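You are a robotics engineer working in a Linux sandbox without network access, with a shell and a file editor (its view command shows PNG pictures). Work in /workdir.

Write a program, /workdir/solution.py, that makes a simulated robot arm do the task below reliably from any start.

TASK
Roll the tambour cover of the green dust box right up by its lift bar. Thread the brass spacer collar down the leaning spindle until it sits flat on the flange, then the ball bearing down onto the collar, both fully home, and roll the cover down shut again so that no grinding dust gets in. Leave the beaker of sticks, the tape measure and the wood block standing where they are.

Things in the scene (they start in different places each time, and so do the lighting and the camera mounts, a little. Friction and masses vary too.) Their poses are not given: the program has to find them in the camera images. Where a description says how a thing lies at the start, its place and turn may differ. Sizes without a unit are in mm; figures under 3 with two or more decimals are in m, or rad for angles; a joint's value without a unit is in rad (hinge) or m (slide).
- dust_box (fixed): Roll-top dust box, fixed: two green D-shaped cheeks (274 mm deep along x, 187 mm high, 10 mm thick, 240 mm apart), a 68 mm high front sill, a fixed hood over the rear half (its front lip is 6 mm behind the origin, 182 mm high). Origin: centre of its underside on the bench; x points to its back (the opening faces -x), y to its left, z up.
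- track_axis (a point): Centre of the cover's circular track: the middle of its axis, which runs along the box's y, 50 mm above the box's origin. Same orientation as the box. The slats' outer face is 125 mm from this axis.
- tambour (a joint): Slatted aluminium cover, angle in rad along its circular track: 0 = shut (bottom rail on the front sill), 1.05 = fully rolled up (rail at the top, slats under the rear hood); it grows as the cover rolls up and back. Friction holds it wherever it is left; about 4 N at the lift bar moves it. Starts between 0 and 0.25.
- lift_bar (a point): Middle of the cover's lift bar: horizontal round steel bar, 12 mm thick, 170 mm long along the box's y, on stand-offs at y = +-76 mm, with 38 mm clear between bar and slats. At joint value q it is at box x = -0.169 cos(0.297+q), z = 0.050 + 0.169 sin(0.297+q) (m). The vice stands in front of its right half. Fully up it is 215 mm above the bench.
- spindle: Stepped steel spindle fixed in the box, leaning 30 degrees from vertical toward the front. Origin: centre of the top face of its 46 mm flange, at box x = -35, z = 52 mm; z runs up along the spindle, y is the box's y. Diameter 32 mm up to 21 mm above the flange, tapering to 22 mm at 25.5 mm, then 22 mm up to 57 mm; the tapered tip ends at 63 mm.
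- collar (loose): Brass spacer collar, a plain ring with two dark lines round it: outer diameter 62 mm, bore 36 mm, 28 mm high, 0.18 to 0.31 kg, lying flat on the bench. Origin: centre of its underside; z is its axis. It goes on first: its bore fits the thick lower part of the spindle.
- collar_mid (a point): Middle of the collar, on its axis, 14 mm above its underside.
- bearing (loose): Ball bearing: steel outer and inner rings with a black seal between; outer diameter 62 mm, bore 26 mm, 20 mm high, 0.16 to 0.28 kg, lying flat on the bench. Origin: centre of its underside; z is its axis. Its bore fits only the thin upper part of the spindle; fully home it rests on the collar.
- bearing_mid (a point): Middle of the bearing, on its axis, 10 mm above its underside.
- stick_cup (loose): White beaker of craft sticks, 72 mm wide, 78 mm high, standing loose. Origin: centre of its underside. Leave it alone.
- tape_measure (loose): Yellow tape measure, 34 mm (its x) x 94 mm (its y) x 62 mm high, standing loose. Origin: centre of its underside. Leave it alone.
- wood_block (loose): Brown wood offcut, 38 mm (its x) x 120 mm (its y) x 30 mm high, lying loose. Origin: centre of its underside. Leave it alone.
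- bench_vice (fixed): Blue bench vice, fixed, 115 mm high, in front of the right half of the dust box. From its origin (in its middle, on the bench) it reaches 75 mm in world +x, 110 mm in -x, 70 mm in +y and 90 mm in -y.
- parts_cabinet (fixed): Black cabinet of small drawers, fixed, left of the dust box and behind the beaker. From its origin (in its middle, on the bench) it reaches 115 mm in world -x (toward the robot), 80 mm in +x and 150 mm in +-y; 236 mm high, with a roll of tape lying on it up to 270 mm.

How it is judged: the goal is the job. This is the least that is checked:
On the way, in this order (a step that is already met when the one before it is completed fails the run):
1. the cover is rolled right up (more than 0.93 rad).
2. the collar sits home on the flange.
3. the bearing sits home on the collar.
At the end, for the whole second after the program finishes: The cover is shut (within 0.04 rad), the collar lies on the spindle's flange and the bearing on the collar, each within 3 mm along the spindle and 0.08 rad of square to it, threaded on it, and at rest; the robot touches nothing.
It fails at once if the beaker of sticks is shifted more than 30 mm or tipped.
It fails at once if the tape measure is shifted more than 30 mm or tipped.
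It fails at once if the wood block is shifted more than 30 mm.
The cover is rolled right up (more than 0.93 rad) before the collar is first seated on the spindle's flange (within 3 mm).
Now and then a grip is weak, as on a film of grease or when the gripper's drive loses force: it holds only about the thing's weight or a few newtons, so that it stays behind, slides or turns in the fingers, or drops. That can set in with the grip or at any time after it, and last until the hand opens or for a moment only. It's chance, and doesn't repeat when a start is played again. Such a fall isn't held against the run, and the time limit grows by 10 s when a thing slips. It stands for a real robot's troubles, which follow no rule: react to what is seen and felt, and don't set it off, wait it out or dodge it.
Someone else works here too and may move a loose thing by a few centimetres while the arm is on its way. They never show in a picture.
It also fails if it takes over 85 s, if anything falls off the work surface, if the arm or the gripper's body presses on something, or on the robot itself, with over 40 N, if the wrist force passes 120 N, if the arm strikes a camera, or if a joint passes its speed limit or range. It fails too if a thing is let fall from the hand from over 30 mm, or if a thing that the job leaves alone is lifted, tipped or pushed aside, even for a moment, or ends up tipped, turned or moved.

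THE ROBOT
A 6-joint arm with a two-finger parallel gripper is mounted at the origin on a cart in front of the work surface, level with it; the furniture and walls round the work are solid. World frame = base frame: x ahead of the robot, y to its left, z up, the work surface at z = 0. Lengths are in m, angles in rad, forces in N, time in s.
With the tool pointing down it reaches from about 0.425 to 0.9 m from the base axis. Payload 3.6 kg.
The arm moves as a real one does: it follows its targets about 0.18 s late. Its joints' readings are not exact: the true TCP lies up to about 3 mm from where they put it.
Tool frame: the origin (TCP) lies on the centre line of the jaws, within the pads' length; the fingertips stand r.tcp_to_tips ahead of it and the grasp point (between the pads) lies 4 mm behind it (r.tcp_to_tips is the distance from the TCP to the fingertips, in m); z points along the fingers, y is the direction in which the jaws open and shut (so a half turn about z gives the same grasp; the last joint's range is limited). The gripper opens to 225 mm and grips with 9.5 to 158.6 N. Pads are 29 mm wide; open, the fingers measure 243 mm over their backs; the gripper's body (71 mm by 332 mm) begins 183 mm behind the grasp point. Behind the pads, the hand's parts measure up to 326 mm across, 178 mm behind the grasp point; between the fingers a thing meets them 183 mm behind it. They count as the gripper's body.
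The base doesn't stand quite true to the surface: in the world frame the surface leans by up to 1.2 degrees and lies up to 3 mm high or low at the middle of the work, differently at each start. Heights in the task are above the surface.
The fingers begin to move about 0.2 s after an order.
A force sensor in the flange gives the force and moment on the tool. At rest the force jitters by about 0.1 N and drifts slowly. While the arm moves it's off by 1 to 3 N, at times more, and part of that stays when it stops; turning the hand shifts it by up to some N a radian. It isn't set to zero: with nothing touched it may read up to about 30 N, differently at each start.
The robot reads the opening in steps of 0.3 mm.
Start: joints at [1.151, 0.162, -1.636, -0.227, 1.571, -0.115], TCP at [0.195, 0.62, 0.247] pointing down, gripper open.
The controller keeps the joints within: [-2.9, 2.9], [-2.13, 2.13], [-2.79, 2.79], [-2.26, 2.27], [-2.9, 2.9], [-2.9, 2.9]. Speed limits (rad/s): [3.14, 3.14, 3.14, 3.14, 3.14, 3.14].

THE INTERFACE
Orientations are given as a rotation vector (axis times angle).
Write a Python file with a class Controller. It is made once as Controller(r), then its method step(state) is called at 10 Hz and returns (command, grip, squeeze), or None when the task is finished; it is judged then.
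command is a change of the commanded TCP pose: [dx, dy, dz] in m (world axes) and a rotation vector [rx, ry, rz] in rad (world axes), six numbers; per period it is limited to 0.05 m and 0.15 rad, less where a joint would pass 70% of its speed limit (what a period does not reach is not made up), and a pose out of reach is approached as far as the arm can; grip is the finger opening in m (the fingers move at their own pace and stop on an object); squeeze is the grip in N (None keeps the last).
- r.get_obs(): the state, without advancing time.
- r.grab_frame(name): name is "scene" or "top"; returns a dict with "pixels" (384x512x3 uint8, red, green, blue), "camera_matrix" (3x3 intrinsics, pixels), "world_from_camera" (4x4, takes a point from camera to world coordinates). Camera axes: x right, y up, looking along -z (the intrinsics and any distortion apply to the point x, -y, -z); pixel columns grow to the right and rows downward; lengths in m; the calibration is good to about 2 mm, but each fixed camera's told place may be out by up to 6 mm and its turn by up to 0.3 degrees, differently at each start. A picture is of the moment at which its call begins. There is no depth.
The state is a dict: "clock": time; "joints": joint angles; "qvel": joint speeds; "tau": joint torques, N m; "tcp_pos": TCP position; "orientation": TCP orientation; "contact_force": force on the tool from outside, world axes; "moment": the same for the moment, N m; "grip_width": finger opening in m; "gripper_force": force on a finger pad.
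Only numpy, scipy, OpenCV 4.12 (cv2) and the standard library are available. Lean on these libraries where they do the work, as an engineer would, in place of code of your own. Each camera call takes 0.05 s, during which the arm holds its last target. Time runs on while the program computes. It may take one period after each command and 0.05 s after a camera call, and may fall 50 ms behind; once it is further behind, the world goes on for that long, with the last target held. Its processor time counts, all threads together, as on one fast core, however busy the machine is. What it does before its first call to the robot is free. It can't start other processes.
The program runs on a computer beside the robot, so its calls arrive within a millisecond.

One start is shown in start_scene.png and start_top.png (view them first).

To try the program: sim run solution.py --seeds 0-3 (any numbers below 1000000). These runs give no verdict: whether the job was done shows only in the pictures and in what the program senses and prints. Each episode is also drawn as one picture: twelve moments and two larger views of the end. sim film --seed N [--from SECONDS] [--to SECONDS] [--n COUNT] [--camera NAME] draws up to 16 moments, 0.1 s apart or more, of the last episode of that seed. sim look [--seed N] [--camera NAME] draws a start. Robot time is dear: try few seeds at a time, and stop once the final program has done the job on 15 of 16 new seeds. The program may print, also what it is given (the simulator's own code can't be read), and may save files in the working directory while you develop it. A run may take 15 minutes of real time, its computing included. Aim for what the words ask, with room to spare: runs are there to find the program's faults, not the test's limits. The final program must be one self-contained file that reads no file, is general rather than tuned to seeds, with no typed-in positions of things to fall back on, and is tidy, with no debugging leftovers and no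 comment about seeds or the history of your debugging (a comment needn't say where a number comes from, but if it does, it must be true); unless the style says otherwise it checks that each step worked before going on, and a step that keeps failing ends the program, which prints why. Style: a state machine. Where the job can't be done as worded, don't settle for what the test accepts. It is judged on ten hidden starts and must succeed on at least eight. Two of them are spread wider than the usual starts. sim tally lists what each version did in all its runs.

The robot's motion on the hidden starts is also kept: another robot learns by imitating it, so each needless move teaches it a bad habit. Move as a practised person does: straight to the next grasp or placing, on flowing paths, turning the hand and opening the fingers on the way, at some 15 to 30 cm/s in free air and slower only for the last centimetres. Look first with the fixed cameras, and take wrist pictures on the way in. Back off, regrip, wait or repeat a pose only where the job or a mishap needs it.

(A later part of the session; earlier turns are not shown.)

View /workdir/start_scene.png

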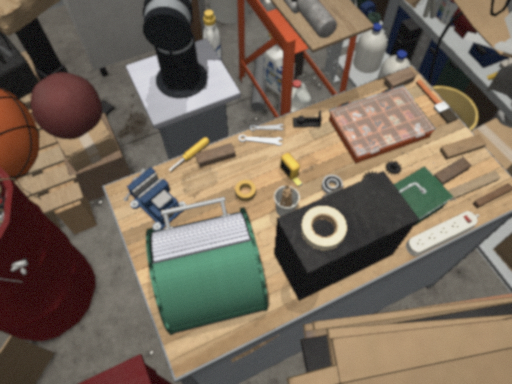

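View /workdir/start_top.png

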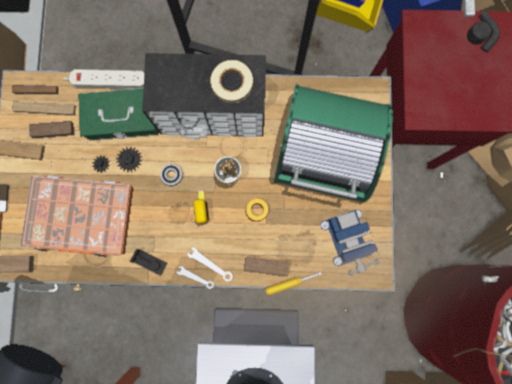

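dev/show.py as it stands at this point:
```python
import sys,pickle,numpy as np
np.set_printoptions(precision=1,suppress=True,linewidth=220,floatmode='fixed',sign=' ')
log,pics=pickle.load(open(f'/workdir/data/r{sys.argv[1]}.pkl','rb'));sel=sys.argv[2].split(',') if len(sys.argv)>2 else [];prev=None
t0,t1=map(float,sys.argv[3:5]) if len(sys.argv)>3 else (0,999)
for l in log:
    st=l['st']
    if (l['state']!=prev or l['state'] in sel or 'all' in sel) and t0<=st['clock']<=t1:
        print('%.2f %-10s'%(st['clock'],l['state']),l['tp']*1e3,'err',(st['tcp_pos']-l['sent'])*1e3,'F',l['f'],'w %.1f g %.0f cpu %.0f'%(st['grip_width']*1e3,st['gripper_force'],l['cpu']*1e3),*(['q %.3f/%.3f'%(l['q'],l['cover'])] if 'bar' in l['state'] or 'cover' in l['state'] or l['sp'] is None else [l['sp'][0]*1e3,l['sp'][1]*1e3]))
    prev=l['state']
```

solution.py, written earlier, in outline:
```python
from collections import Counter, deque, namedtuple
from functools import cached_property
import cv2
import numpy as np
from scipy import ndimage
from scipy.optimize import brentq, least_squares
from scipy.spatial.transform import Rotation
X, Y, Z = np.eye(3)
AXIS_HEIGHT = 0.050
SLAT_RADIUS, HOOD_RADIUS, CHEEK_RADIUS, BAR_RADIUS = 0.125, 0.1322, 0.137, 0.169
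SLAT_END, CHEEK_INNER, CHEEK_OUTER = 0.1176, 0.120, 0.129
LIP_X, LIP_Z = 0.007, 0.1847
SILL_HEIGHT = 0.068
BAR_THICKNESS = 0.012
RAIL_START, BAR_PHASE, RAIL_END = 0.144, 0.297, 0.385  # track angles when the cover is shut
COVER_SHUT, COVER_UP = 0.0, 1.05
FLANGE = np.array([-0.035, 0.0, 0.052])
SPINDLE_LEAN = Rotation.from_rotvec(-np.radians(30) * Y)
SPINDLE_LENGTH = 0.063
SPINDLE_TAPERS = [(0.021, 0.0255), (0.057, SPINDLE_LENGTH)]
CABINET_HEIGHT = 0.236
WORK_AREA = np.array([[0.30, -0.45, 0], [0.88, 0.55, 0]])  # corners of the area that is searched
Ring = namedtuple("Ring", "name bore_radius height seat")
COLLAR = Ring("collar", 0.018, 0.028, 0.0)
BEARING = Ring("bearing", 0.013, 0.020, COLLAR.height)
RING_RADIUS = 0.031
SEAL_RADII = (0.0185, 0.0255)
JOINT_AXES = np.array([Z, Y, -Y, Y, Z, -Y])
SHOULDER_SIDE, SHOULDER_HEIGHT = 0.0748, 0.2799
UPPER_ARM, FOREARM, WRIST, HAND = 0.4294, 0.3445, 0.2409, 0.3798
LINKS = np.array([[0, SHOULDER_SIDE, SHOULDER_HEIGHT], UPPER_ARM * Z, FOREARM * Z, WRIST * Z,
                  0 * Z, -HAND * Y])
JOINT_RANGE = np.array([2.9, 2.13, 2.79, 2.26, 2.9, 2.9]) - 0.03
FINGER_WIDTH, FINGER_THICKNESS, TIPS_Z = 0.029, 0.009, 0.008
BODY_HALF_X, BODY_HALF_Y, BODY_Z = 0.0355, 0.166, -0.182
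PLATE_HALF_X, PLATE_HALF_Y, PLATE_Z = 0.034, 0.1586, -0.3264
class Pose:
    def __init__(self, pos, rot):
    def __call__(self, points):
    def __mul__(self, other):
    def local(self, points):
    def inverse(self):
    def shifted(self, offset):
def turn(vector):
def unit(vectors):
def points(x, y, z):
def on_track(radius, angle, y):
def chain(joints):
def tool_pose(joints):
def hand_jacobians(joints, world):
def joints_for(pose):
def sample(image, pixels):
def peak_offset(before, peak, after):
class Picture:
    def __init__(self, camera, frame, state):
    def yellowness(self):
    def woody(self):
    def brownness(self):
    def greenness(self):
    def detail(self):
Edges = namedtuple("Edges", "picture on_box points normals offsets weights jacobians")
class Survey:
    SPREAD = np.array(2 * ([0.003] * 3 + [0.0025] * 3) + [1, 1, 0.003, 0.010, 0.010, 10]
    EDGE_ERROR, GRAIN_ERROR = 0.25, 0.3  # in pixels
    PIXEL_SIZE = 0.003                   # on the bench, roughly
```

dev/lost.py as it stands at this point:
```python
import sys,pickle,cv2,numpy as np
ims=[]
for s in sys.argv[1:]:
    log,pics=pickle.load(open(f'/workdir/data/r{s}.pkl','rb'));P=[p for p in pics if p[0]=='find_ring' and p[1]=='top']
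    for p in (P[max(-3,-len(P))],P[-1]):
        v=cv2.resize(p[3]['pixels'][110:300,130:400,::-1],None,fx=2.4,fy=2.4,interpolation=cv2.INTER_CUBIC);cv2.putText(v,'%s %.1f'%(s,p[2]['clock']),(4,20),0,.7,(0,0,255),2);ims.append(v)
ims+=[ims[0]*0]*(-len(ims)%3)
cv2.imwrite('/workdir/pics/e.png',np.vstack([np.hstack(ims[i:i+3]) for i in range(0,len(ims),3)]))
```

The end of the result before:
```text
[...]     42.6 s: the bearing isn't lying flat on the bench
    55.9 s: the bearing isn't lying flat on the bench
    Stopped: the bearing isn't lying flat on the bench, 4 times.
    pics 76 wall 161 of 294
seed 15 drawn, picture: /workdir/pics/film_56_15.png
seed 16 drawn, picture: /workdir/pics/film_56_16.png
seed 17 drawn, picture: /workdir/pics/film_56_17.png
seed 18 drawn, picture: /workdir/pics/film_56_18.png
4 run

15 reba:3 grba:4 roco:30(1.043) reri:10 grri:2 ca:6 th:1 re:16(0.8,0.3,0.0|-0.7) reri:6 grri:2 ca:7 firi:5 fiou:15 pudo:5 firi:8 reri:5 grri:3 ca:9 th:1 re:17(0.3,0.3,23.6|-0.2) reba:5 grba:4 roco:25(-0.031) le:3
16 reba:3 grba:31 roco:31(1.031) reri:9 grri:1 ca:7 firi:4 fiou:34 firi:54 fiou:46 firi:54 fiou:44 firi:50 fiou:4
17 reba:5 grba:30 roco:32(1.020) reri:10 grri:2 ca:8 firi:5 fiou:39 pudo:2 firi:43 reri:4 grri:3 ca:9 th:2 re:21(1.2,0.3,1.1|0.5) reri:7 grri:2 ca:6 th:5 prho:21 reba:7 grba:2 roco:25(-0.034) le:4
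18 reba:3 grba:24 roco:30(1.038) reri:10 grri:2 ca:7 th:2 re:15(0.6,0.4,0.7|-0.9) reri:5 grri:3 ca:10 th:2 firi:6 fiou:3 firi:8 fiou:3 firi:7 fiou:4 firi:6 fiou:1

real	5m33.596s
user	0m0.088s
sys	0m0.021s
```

```bash
cd /workdir; for s in 15 16 17 18; do cp data/r$s.pkl data/drops/b$s.pkl; done; python3 dev/show.py 16 all 22.3 28| cut -c1-112 | awk 'NR%2'; python3 dev/show.py 18 all 34.5 38.5| cut -c1-112| awk 'NR%3==0'; python3 dev/show.py 17 find_ring 25 36| cut -c1-112 | head -20;python3 dev/show.py 17 | cut -c1-16 | xargs; python3 dev/show.py 17 thread 57.5 59 | cut -c1-170
python3 - <<'E'
import pickle,sys
from solution import *
ims=[];S=Survey()
for s in (15,16,17,18):
    log,pics=pickle.load(open(f'data/r{s}.pkl','rb'));prev=None
    for l in log:
        if l['state']=='fish_out'!=prev:
            tag,c,st,f,est,n,held=[p for p in pics if p[1]=='top' and p[2]['clock']<=l['st']['clock']+.01][-1]
            S.estimate=est;p=Picture(c,f,st);Zm=5;c0=S.project(p,S.spindle(.08*Z))-40
            v=cv2.warpAffine(f['pixels'][...,::-1].copy(),np.array([[Zm,0,-Zm*c0[0]],[0,Zm,-Zm*c0[1]]],float),(400,400),flags=cv2.INTER_CUBIC)
            pl=l['places']['collar' if n==2 else 'bearing'];cv2.circle(v,tuple(np.int32((S.project(p,S.bench(pl+.02*Z))-c0)*Zm)),3,(0,0,255),-1)
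            cv2.putText(v,'%d %s'%(s,np.round(l['grasp'],2)),(4,16),0,.55,(0,0,255),2);ims.append(v)
        prev=l['state']
ims+=[ims[0]*0]*(-len(ims)%5);cv2.imwrite('pics/e.png',np.vstack([np.hstack(ims[i:i+5]) for i in range(0,len(ims),5)]))
E
```

View /workdir/pics/e.png

View /workdir/pics/summ.png

```text
22.32 fish_out   [ 624.6 -148.5   58.5] err [-0.1  0.8  6.3] F [-0.2  0.2  1.7] w 101.9 g 0 cpu 2 [-46.8   3.7  
22.52 fish_out   [ 624.9 -148.6   54.1] err [-0.2  0.5  6.4] F [-0.0 -0.1  1.5] w 101.9 g 0 cpu 1 [-48.7   3.6  
22.73 fish_out   [ 625.3 -148.8   49.7] err [-0.2  0.5  6.4] F [-0.3  0.5  2.3] w 101.9 g 0 cpu 0 [-50.6   3.6  
22.93 fish_out   [ 625.6 -148.9   45.3] err [-0.2  0.6  6.4] F [ 0.3  0.2  1.7] w 101.9 g 0 cpu 1 [-52.5   3.6  
23.12 fish_out   [ 625.9 -149.0   40.9] err [-0.2  0.5  6.3] F [-0.4 -0.2  1.5] w 101.9 g 0 cpu 0 [-54.4   3.6  
23.32 fish_out   [ 626.2 -149.1   36.6] err [-0.2  0.5  6.4] F [ 0.0 -0.2  1.5] w 101.9 g 0 cpu 1 [-56.3   3.6  
23.52 fish_out   [ 626.5 -149.3   32.6] err [-0.2  0.5  6.0] F [ 0.2 -0.3  2.0] w 101.9 g 0 cpu 0 [-58.0   3.5  
23.73 fish_out   [ 626.7 -149.3   30.3] err [-0.1  0.5  4.1] F [ 0.4 -0.2  1.5] w 101.9 g 0 cpu 0 [-59.0   3.5  
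23.93 fish_out   [ 626.8 -149.4   29.3] err [ 0.1  0.4  2.3] F [ 0.4  0.5  1.7] w 101.9 g 0 cpu 0 [-59.4   3.5 -
24.12 fish_out   [ 626.8 -149.4   29.3] err [ 0.1  0.1  0.8] F [-0.0 -0.2  1.3] w 101.9 g 0 cpu 0 [-59.4   3.5 -
24.32 fish_out   [ 626.8 -149.4   29.3] err [ 0.1  0.1  0.6] F [ 0.0  0.3  1.7] w 80.9 g 0 cpu 0 [-59.4   3.5 -1
24.52 fish_out   [ 626.8 -149.1   29.3] err [ 0.1  0.3  0.4] F [  0.3  14.2   1.6] w 54.0 g 4 cpu 0 [-59.4   3.7
24.73 fish_out   [ 626.8 -149.1   29.3] err [-0.1 -0.0  0.3] F [ 4.6  1.4 -2.5] w 45.2 g 28 cpu 1 [-59.4   3.7 -
24.93 fish_out   [ 626.8 -149.1   29.3] err [-0.1 -0.0  0.3] F [ 3.5  2.1 -2.0] w 44.6 g 28 cpu 0 [-59.4   3.7 -
25.12 fish_out   [ 626.8 -149.1   29.3] err [-0.1 -0.0  0.3] F [ 3.3  2.1 -1.8] w 44.6 g 27 cpu 2 [-59.4   3.7 -
25.32 fish_out   [ 626.7 -148.9   32.8] err [-0.1 -0.2 -3.2] F [ 3.2  2.1 -1.8] w 44.6 g 27 cpu 0 [-57.8   3.9  
25.52 fish_out   [ 627.0 -148.5   39.5] err [-0.4 -0.6 -9.9] F [ 7.6  0.6 -2.2] w 44.6 g 27 cpu 0 [-54.3   4.3  
25.73 fish_out   [ 627.7 -148.3   44.3] err [ -4.8  -0.2 -12.8] F [ 3.6 -3.3 -3.1] w 27.1 g 35 cpu 1 [-51.4   4.
25.93 fish_out   [ 626.8 -148.0   50.7] err [ -2.3  -0.7 -11.5] F [-5.2  1.3 -3.9] w 27.1 g 35 cpu 0 [-49.0   4.
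26.12 fish_out   [ 625.3 -147.5   54.0] err [-2.1  0.0 -9.0] F [ -5.7   1.9 -11.8] w 27.1 g 35 cpu 0 [-48.7   4.
26.32 find_ring  [ 626.3 -147.8   48.1] err [-3.8  0.8  0.7] F [ 23.3  -5.1 -48.8] w 27.1 g 35 cpu 2 [-50.7   4.
26.52 find_ring  [ 626.3 -147.8   48.1] err [-3.9  0.8  1.0] F [ 18.6  -4.6 -44.8] w 27.1 g 35 cpu 0 [-50.7   4.
26.73 find_ring  [ 626.3 -147.8   48.1] err [ 0.2 -0.6  4.1] F [ 0.0 -0.0  1.0] w 48.5 g 0 cpu 1 [-50.7   4.8   
26.93 find_ring  [ 626.3 -147.8   48.1] err [ 0.3 -0.6  2.2] F [ 0.4  0.2  0.9] w 75.3 g 0 cpu 0 [-50.7   4.8   
27.12 find_ring  [ 625.9 -147.6   53.9] err [ 0.7 -0.3 -4.7] F [ 0.3  0.3  1.6] w 99.7 g 0 cpu 0 [-48.2   4.9  1
27.32 find_ring  [ 624.0 -146.8   79.8] err [  2.3  -0.9 -30.0] F [ 0.2  0.3 -0.5] w 101.9 g 0 cpu 0 [-37.1   5.
27.52 find_ring  [ 621.1 -145.6  119.6] err [  3.3  -1.5 -50.9] F [ 0.3  0.8  0.2] w 101.9 g 0 cpu 0 [-19.9   5.
27.73 find_ring  [ 618.1 -144.5  159.5] err [  4.5  -2.0 -54.7] F [ 0.2  1.0  1.9] w 101.9 g 0 cpu 0 [ -2.7   5.
27.93 find_ring  [ 615.8 -143.5  191.3] err [  4.3  -2.0 -47.0] F [-0.3  1.0  1.7] w 101.9 g 0 cpu 0 [  11.0    
34.77 find_ring  [ 322.3  242.7   23.0] err [ 0.5  0.5  1.0] F [-0.0  0.1  1.8] w 0.6 g 0 cpu 1 [-406.4  271.4  
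35.07 find_ring  [ 322.3  242.7   23.0] err [-0.0  0.2  0.4] F [ 0.1 -0.1  1.5] w 35.2 g 0 cpu 0 [-406.4  271.4 
35.37 find_ring  [ 322.3  242.7   23.0] err [ 0.0  0.2  0.4] F [ 0.2 -0.3  1.4] w 75.6 g 0 cpu 0 [-406.4  271.4 
35.67 find_ring  [ 322.1  242.7   37.2] err [  0.1   0.2 -13.8] F [ 0.1  0.0  1.3] w 101.7 g 0 cpu 1 [-399.3  27
35.97 find_ring  [ 321.6  242.6   77.6] err [ -3.3  -1.6 -36.9] F [ 1.1  0.8  0.1] w 101.9 g 0 cpu 0 [-379.1  27
36.27 find_ring  [ 321.6  242.6   80.0] err [-2.8 -1.4 -8.0] F [ 0.2  0.3  2.4] w 101.9 g 0 cpu 0 [-377.9  271.4
36.67 find_ring  [ 321.6  242.6   83.6] err [-0.3 -0.1 -3.9] F [ 0.0  0.2  1.1] w 101.9 g 0 cpu 147 [-376.1  271
37.07 find_ring  [ 323.8  239.5  135.7] err [ -2.2   3.0 -45.9] F [ 0.4 -0.3 -0.4] w 101.9 g 0 cpu 0 [-346.9  26
37.37 find_ring  [ 357.9  191.8  173.5] err [-29.0  43.0 -31.8] F [-2.2  2.2  2.2] w 101.9 g 0 cpu 0 [-286.8  23
37.67 find_ring  [ 406.7  123.7  179.1] err [-39.6  60.0  -2.8] F [-0.3  0.5  2.4] w 101.9 g 0 cpu 2 [-225.3  18
37.97 find_ring  [ 455.5   55.6  184.8] err [-39.9  60.7   0.5] F [-0.7  2.7 -0.4] w 101.9 g 0 cpu 1 [-163.5  13
38.27 find_ring  [504.3 -12.6 190.5] err [-39.5  60.3   2.2] F [ 4.5  2.3  0.9] w 101.9 g 0 cpu 0 [-101.6   83.9
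29.43 put_down   [ 618.3 -194.2  119.9] err [ 1.0  0.6 -8.9] F [-0.3 -0.3  0.4] w 27.1 g 35 cpu 174 [-21.7 -27.8
34.03 find_ring  [ 645.9   24.7   24.5] err [ 2.1  0.3 -0.0] F [-3.0 -0.1 14.2] w 27.1 g 35 cpu 1 [-85.8 191.3  
34.13 find_ring  [ 645.9   24.7   24.5] err [ 3.7  0.2 -0.1] F [-1.9 -0.0 15.8] w 27.1 g 35 cpu 0 [-85.8 191.3  
34.23 find_ring  [ 645.9   24.7   24.5] err [ 3.8  0.2 -0.1] F [-1.1 -0.0 15.9] w 27.1 g 35 cpu 1 [-85.8 191.3  
34.33 find_ring  [ 645.9   24.7   24.5] err [ 3.7  0.2 -0.3] F [-0.4 -0.3  3.9] w 35.5 g 0 cpu 0 [-85.8 191.3   
34.43 find_ring  [ 645.9   24.7   24.5] err [ 2.9  0.3 -0.2] F [-1.0  0.0  3.2] w 48.2 g 0 cpu 3 [-85.8 191.3   
34.53 find_ring  [ 645.9   24.7   24.5] err [ 3.5  0.3  1.9] F [ 18.3   0.0  22.2] w 61.5 g 10 cpu 0 [-85.8 191.
34.63 find_ring  [ 644.1   24.7   27.7] err [ 6.8  0.1  2.0] F [ 27.7   0.7  32.4] w 74.8 g 15 cpu 0 [-85.7 191.
34.73 find_ring  [ 639.0   24.7   36.9] err [12.3  0.0 -6.1] F [ 20.0   0.8  24.1] w 78.9 g 11 cpu 0 [-85.3 190.
34.83 find_ring  [ 630.7   24.7   52.1] err [ 18.5   0.2 -20.8] F [ 3.3 -0.2  6.1] w 79.8 g 2 cpu 0 [-84.8 188.3
34.93 find_ring  [ 623.7   24.7   65.1] err [ 19.6   0.9 -30.8] F [ 0.5 -1.2 -0.7] w 80.1 g 0 cpu 0 [-84.3 186.9
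35.03 find_ring  [ 620.3   24.7   71.3] err [ 16.8   1.5 -26.4] F [-0.7 -1.5  1.8] w 80.1 g 0 cpu 0 [-84.0 186.2
35.13 find_ring  [ 619.2   24.7   73.2] err [ 11.5   2.0 -15.8] F [-0.3  0.4  4.6] w 80.1 g 0 cpu 0 [-84.0 186.0
35.23 find_ring  [ 619.2   24.7   73.2] err [ 6.6  1.9 -6.3] F [-0.6  0.1  4.2] w 80.1 g 0 cpu 0 [-84.0 186.0  5
35.33 find_ring  [ 619.2   24.7   73.2] err [ 3.3  1.4 -1.8] F [-1.3 -0.2  3.7] w 80.1 g 0 cpu 0 [-84.0 186.0  5
35.43 find_ring  [ 619.2   24.7   73.2] err [ 1.5  0.8 -0.2] F [-0.4 -0.2  2.8] w 80.1 g 0 cpu 90 [-84.0 186.0  
35.63 find_ring  [ 619.2   24.7   73.2] err [ 0.4  0.3  0.4] F [ 0.0 -0.1  2.7] w 80.1 g 0 cpu 1 [-84.0 186.0  5
35.73 find_ring  [ 619.2   24.7   76.9] err [ 0.2  0.2 -3.3] F [-0.2  0.3  2.6] w 80.1 g 0 cpu 106 [-82.1 186.1 
35.93 find_ring  [ 619.2   24.7   87.5] err [  0.1   0.2 -13.5] F [ 0.0  0.2  2.1] w 80.1 g 0 cpu 0 [-76.9 186.2
0.00 reach_bar 4.33 grip_bar 5.43 roll_cover 8.43 reach_ring 11.23 grip_ring 11.93 carry 13.93 find_ring 18.13 fish_out 29.43 put_down 34.03 find_ring 38.58 reach_ring 41.93 grip_ring 42.43 carry 44.88 thread 47.83 release 48.23 reach_ring 51.98 grip_ring 52.68 carry 55.73 thread 58.58 press_home 62.28 reach_bar 64.98 grip_bar 65.58 roll_cover 68.88 leave
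57.58 thread     [ 662.1 -174.9   85.9] err [-0.9  0.5  2.5] F [ 0.1 -0.2  0.1] w 60.1 g 35 cpu 2 [  0.0   0.0  27.9] [  0.4   0.3  30.6]
57.68 thread     [ 662.5 -175.0   85.2] err [-0.9  0.5  2.4] F [-0.1 -0.0  0.3] w 60.1 g 35 cpu 1 [  0.0   0.0  27.1] [  0.4   0.3  29.7]
57.78 thread     [ 662.9 -175.0   84.5] err [-0.6  0.5  2.9] F [-2.5  0.4  4.2] w 60.1 g 35 cpu 2 [  0.0   0.0  26.3] [  0.8   0.3  29.2]
57.88 thread     [ 663.3 -175.1   83.8] err [-0.5  0.4  3.0] F [-1.9  0.3  4.7] w 60.1 g 35 cpu 1 [  0.0   0.0  25.5] [  1.1   0.3  28.5]
57.98 thread     [ 663.7 -175.2   83.1] err [-0.6  0.5  2.9] F [-1.7 -0.1  4.4] w 60.1 g 35 cpu 0 [  0.0   0.0  24.7] [  0.9   0.4  27.6]
58.08 thread     [ 664.1 -175.3   82.4] err [-0.7  0.6  2.7] F [-1.6  0.2  4.9] w 60.1 g 35 cpu 0 [  0.0   0.0  23.9] [  0.7   0.5  26.7]
58.18 thread     [ 664.5 -175.4   81.7] err [-0.8  0.5  2.5] F [-1.7  0.5  4.8] w 60.1 g 35 cpu 0 [  0.0   0.0  23.1] [  0.5   0.4  25.8]
58.28 thread     [ 664.8 -175.4   81.1] err [-0.8  0.5  2.5] F [-2.0  0.4  5.0] w 60.1 g 35 cpu 2 [  0.0   0.0  22.4] [  0.5   0.3  25.0]
58.38 thread     [ 665.2 -175.5   80.4] err [-0.8  0.4  2.4] F [-1.8  0.7  4.4] w 60.1 g 35 cpu 1 [  0.0   0.0  21.6] [  0.4   0.3  24.1]
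58.48 thread     [ 665.6 -175.6   79.7] err [-0.9  0.5  2.4] F [-1.5 -0.3  4.5] w 60.1 g 35 cpu 0 [  0.0   0.0  20.8] [  0.4   0.3  23.3]
58.58 press_home [ 664.2 -175.3   82.3] err [ 1.0  0.0 -0.6] F [-12.4   3.0  14.4] w 60.1 g 35 cpu 0 [  0.0   0.0  23.7] [  0.5   0.3  22.7]
```

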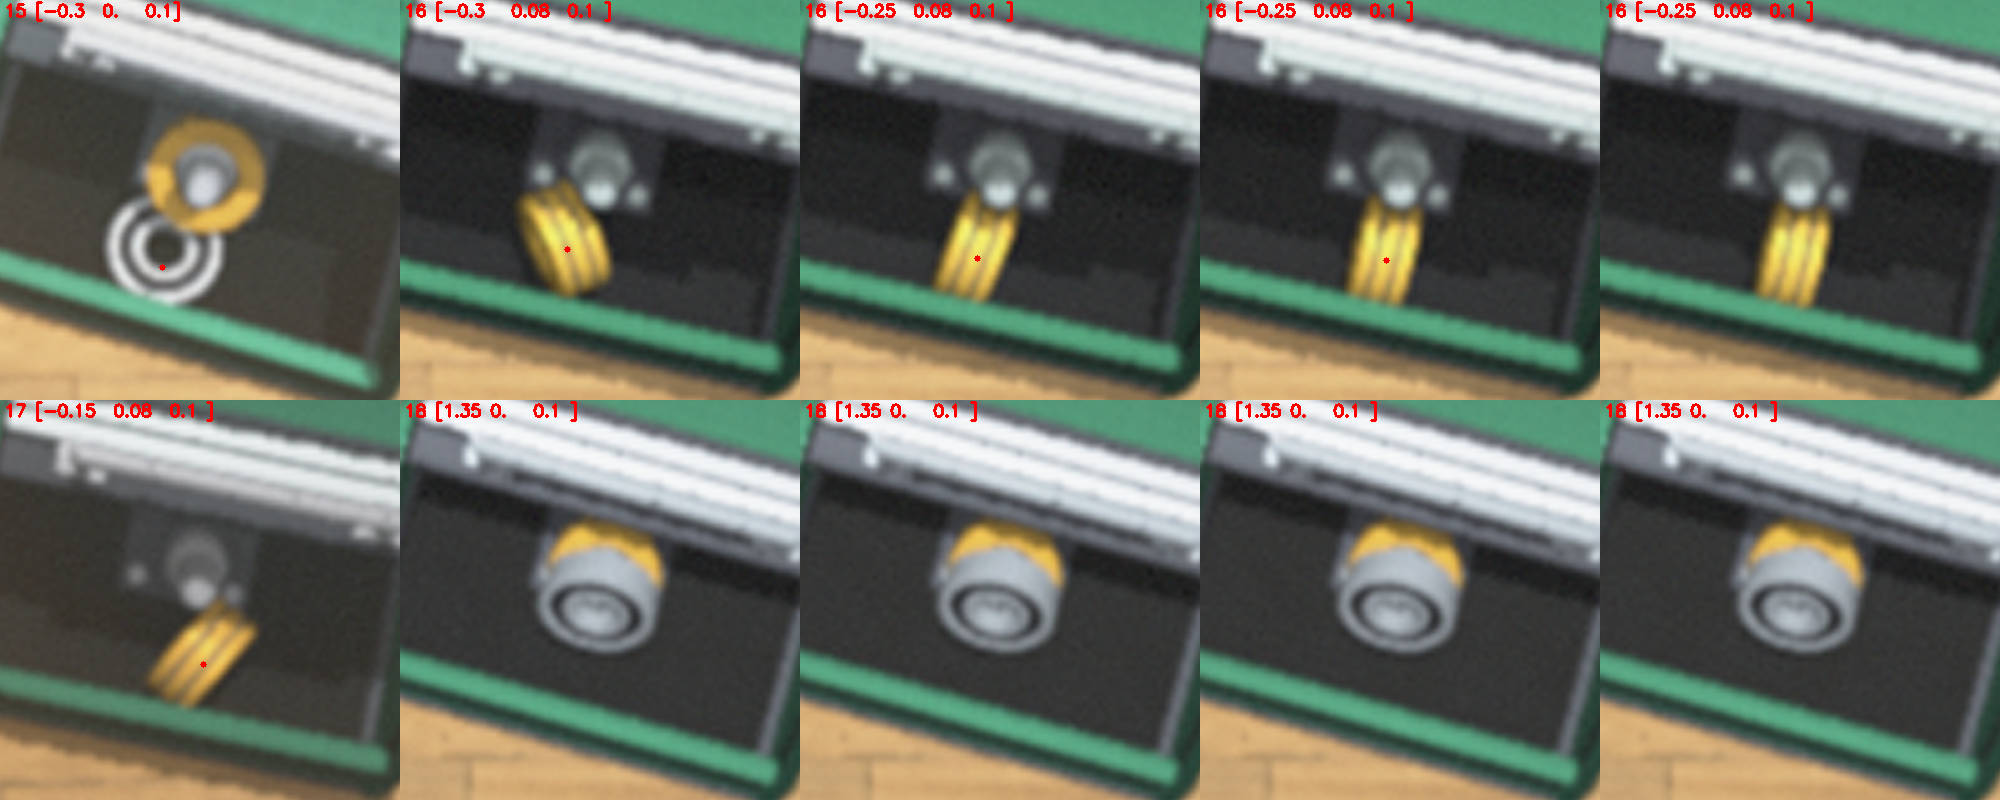

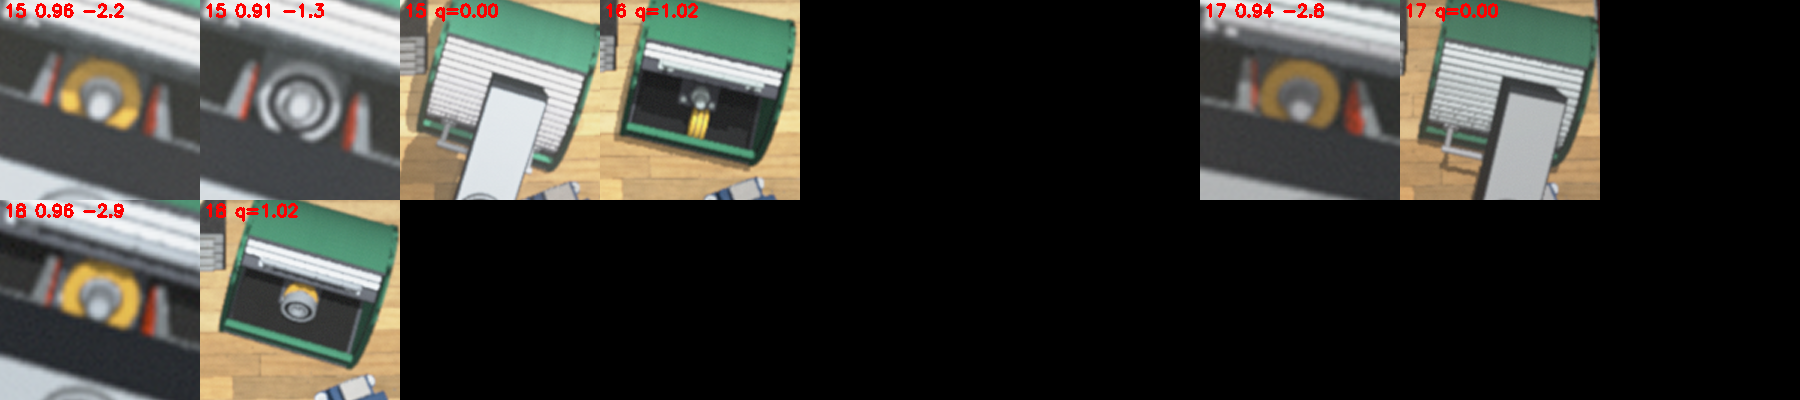

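```bash
cd /workdir; cat > dev/t12.py <<'E'
import pickle,glob,sys;sys.path.insert(0,'/workdir')
from solution import *
np.set_printoptions(precision=2,suppress=True,linewidth=200);S=Survey()
for fn in sorted(glob.glob('data/r[0-9]*.pkl')):
    log,pics=pickle.load(open(fn,'rb'));o=[];fa=[]
    for tag,c,st,f,est,n,held in pics:
        S.estimate=np.r_[est,0][:25];p=Picture(c,f,st)
        if c=='top' and n==1 and tag in('thread','release'):
            o.append(int(((p.yellowness>.35)&(p.red>p.green)&S.outline(p,S.spindle(ring_points(COLLAR)*[1,.7,1]),0)).sum()))
        if c=='top' and tag=='find_ring':
            fa.append([S.match_ring(p,COLLAR if n==2 else BEARING,S.spindle*Pose(.05*Z,turn(-k*Y)),(.012,.012),False)[0] for k in(.3,.45,.6)])
    print(fn,o,np.max(fa,0) if fa else '')
log,pics=pickle.load(open('data/drops/b18.pkl','rb'));P=[Picture(p[1],p[3],p[2]) for p in pics];C=Controller(None);C.picture=lambda c:P[c=='scene'];C.sensed=pics[0][2];list(C.look())
i=[i for i,p in enumerate(pics) if p[1]=='top' and p[2]['clock']<29.3][-1];im=pics[i][3]['pixels'][...,::-1].copy();v=im.copy();v[C.clutter.behind_arm(P[i]),2]=255;v[C.clutter.heights>0,1]=255
cv2.circle(im,tuple(np.int32(C.survey.project(P[i],np.array([.322,.243,.03])))),5,(0,0,255));cv2.imwrite('pics/e.png',cv2.resize(np.hstack([im,v]),None,fx=1.6,fy=1.6))
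E
python3 dev/t12.py
```

View /workdir/pics/e.png

```text
data/r0.pkl [107, 0] 
data/r1.pkl [] 
data/r10.pkl [94, 0] 
data/r11.pkl [91, 0] 
data/r12.pkl [96, 0] [0.3  0.32 0.27]
data/r13.pkl [42, 0] [0.23 0.21 0.15]
data/r14.pkl [127, 1] [0.21 0.17 0.11]
data/r15.pkl [0, 0] [0.27 0.23 0.13]
data/r16.pkl [] [0.5  0.65 0.75]
data/r17.pkl [97] [0.49 0.6  0.73]
data/r18.pkl [114] [0.47 0.65 0.82]
data/r19.pkl [103, 0] [0.34 0.36 0.29]
data/r2.pkl [110, 0] 
data/r3.pkl [86, 0] 
data/r4.pkl [] 
data/r5.pkl [121, 0] 
data/r6.pkl [86, 0] 
data/r7.pkl [] 
data/r8.pkl [97, 0] 
data/r9.pkl [109, 0]
```

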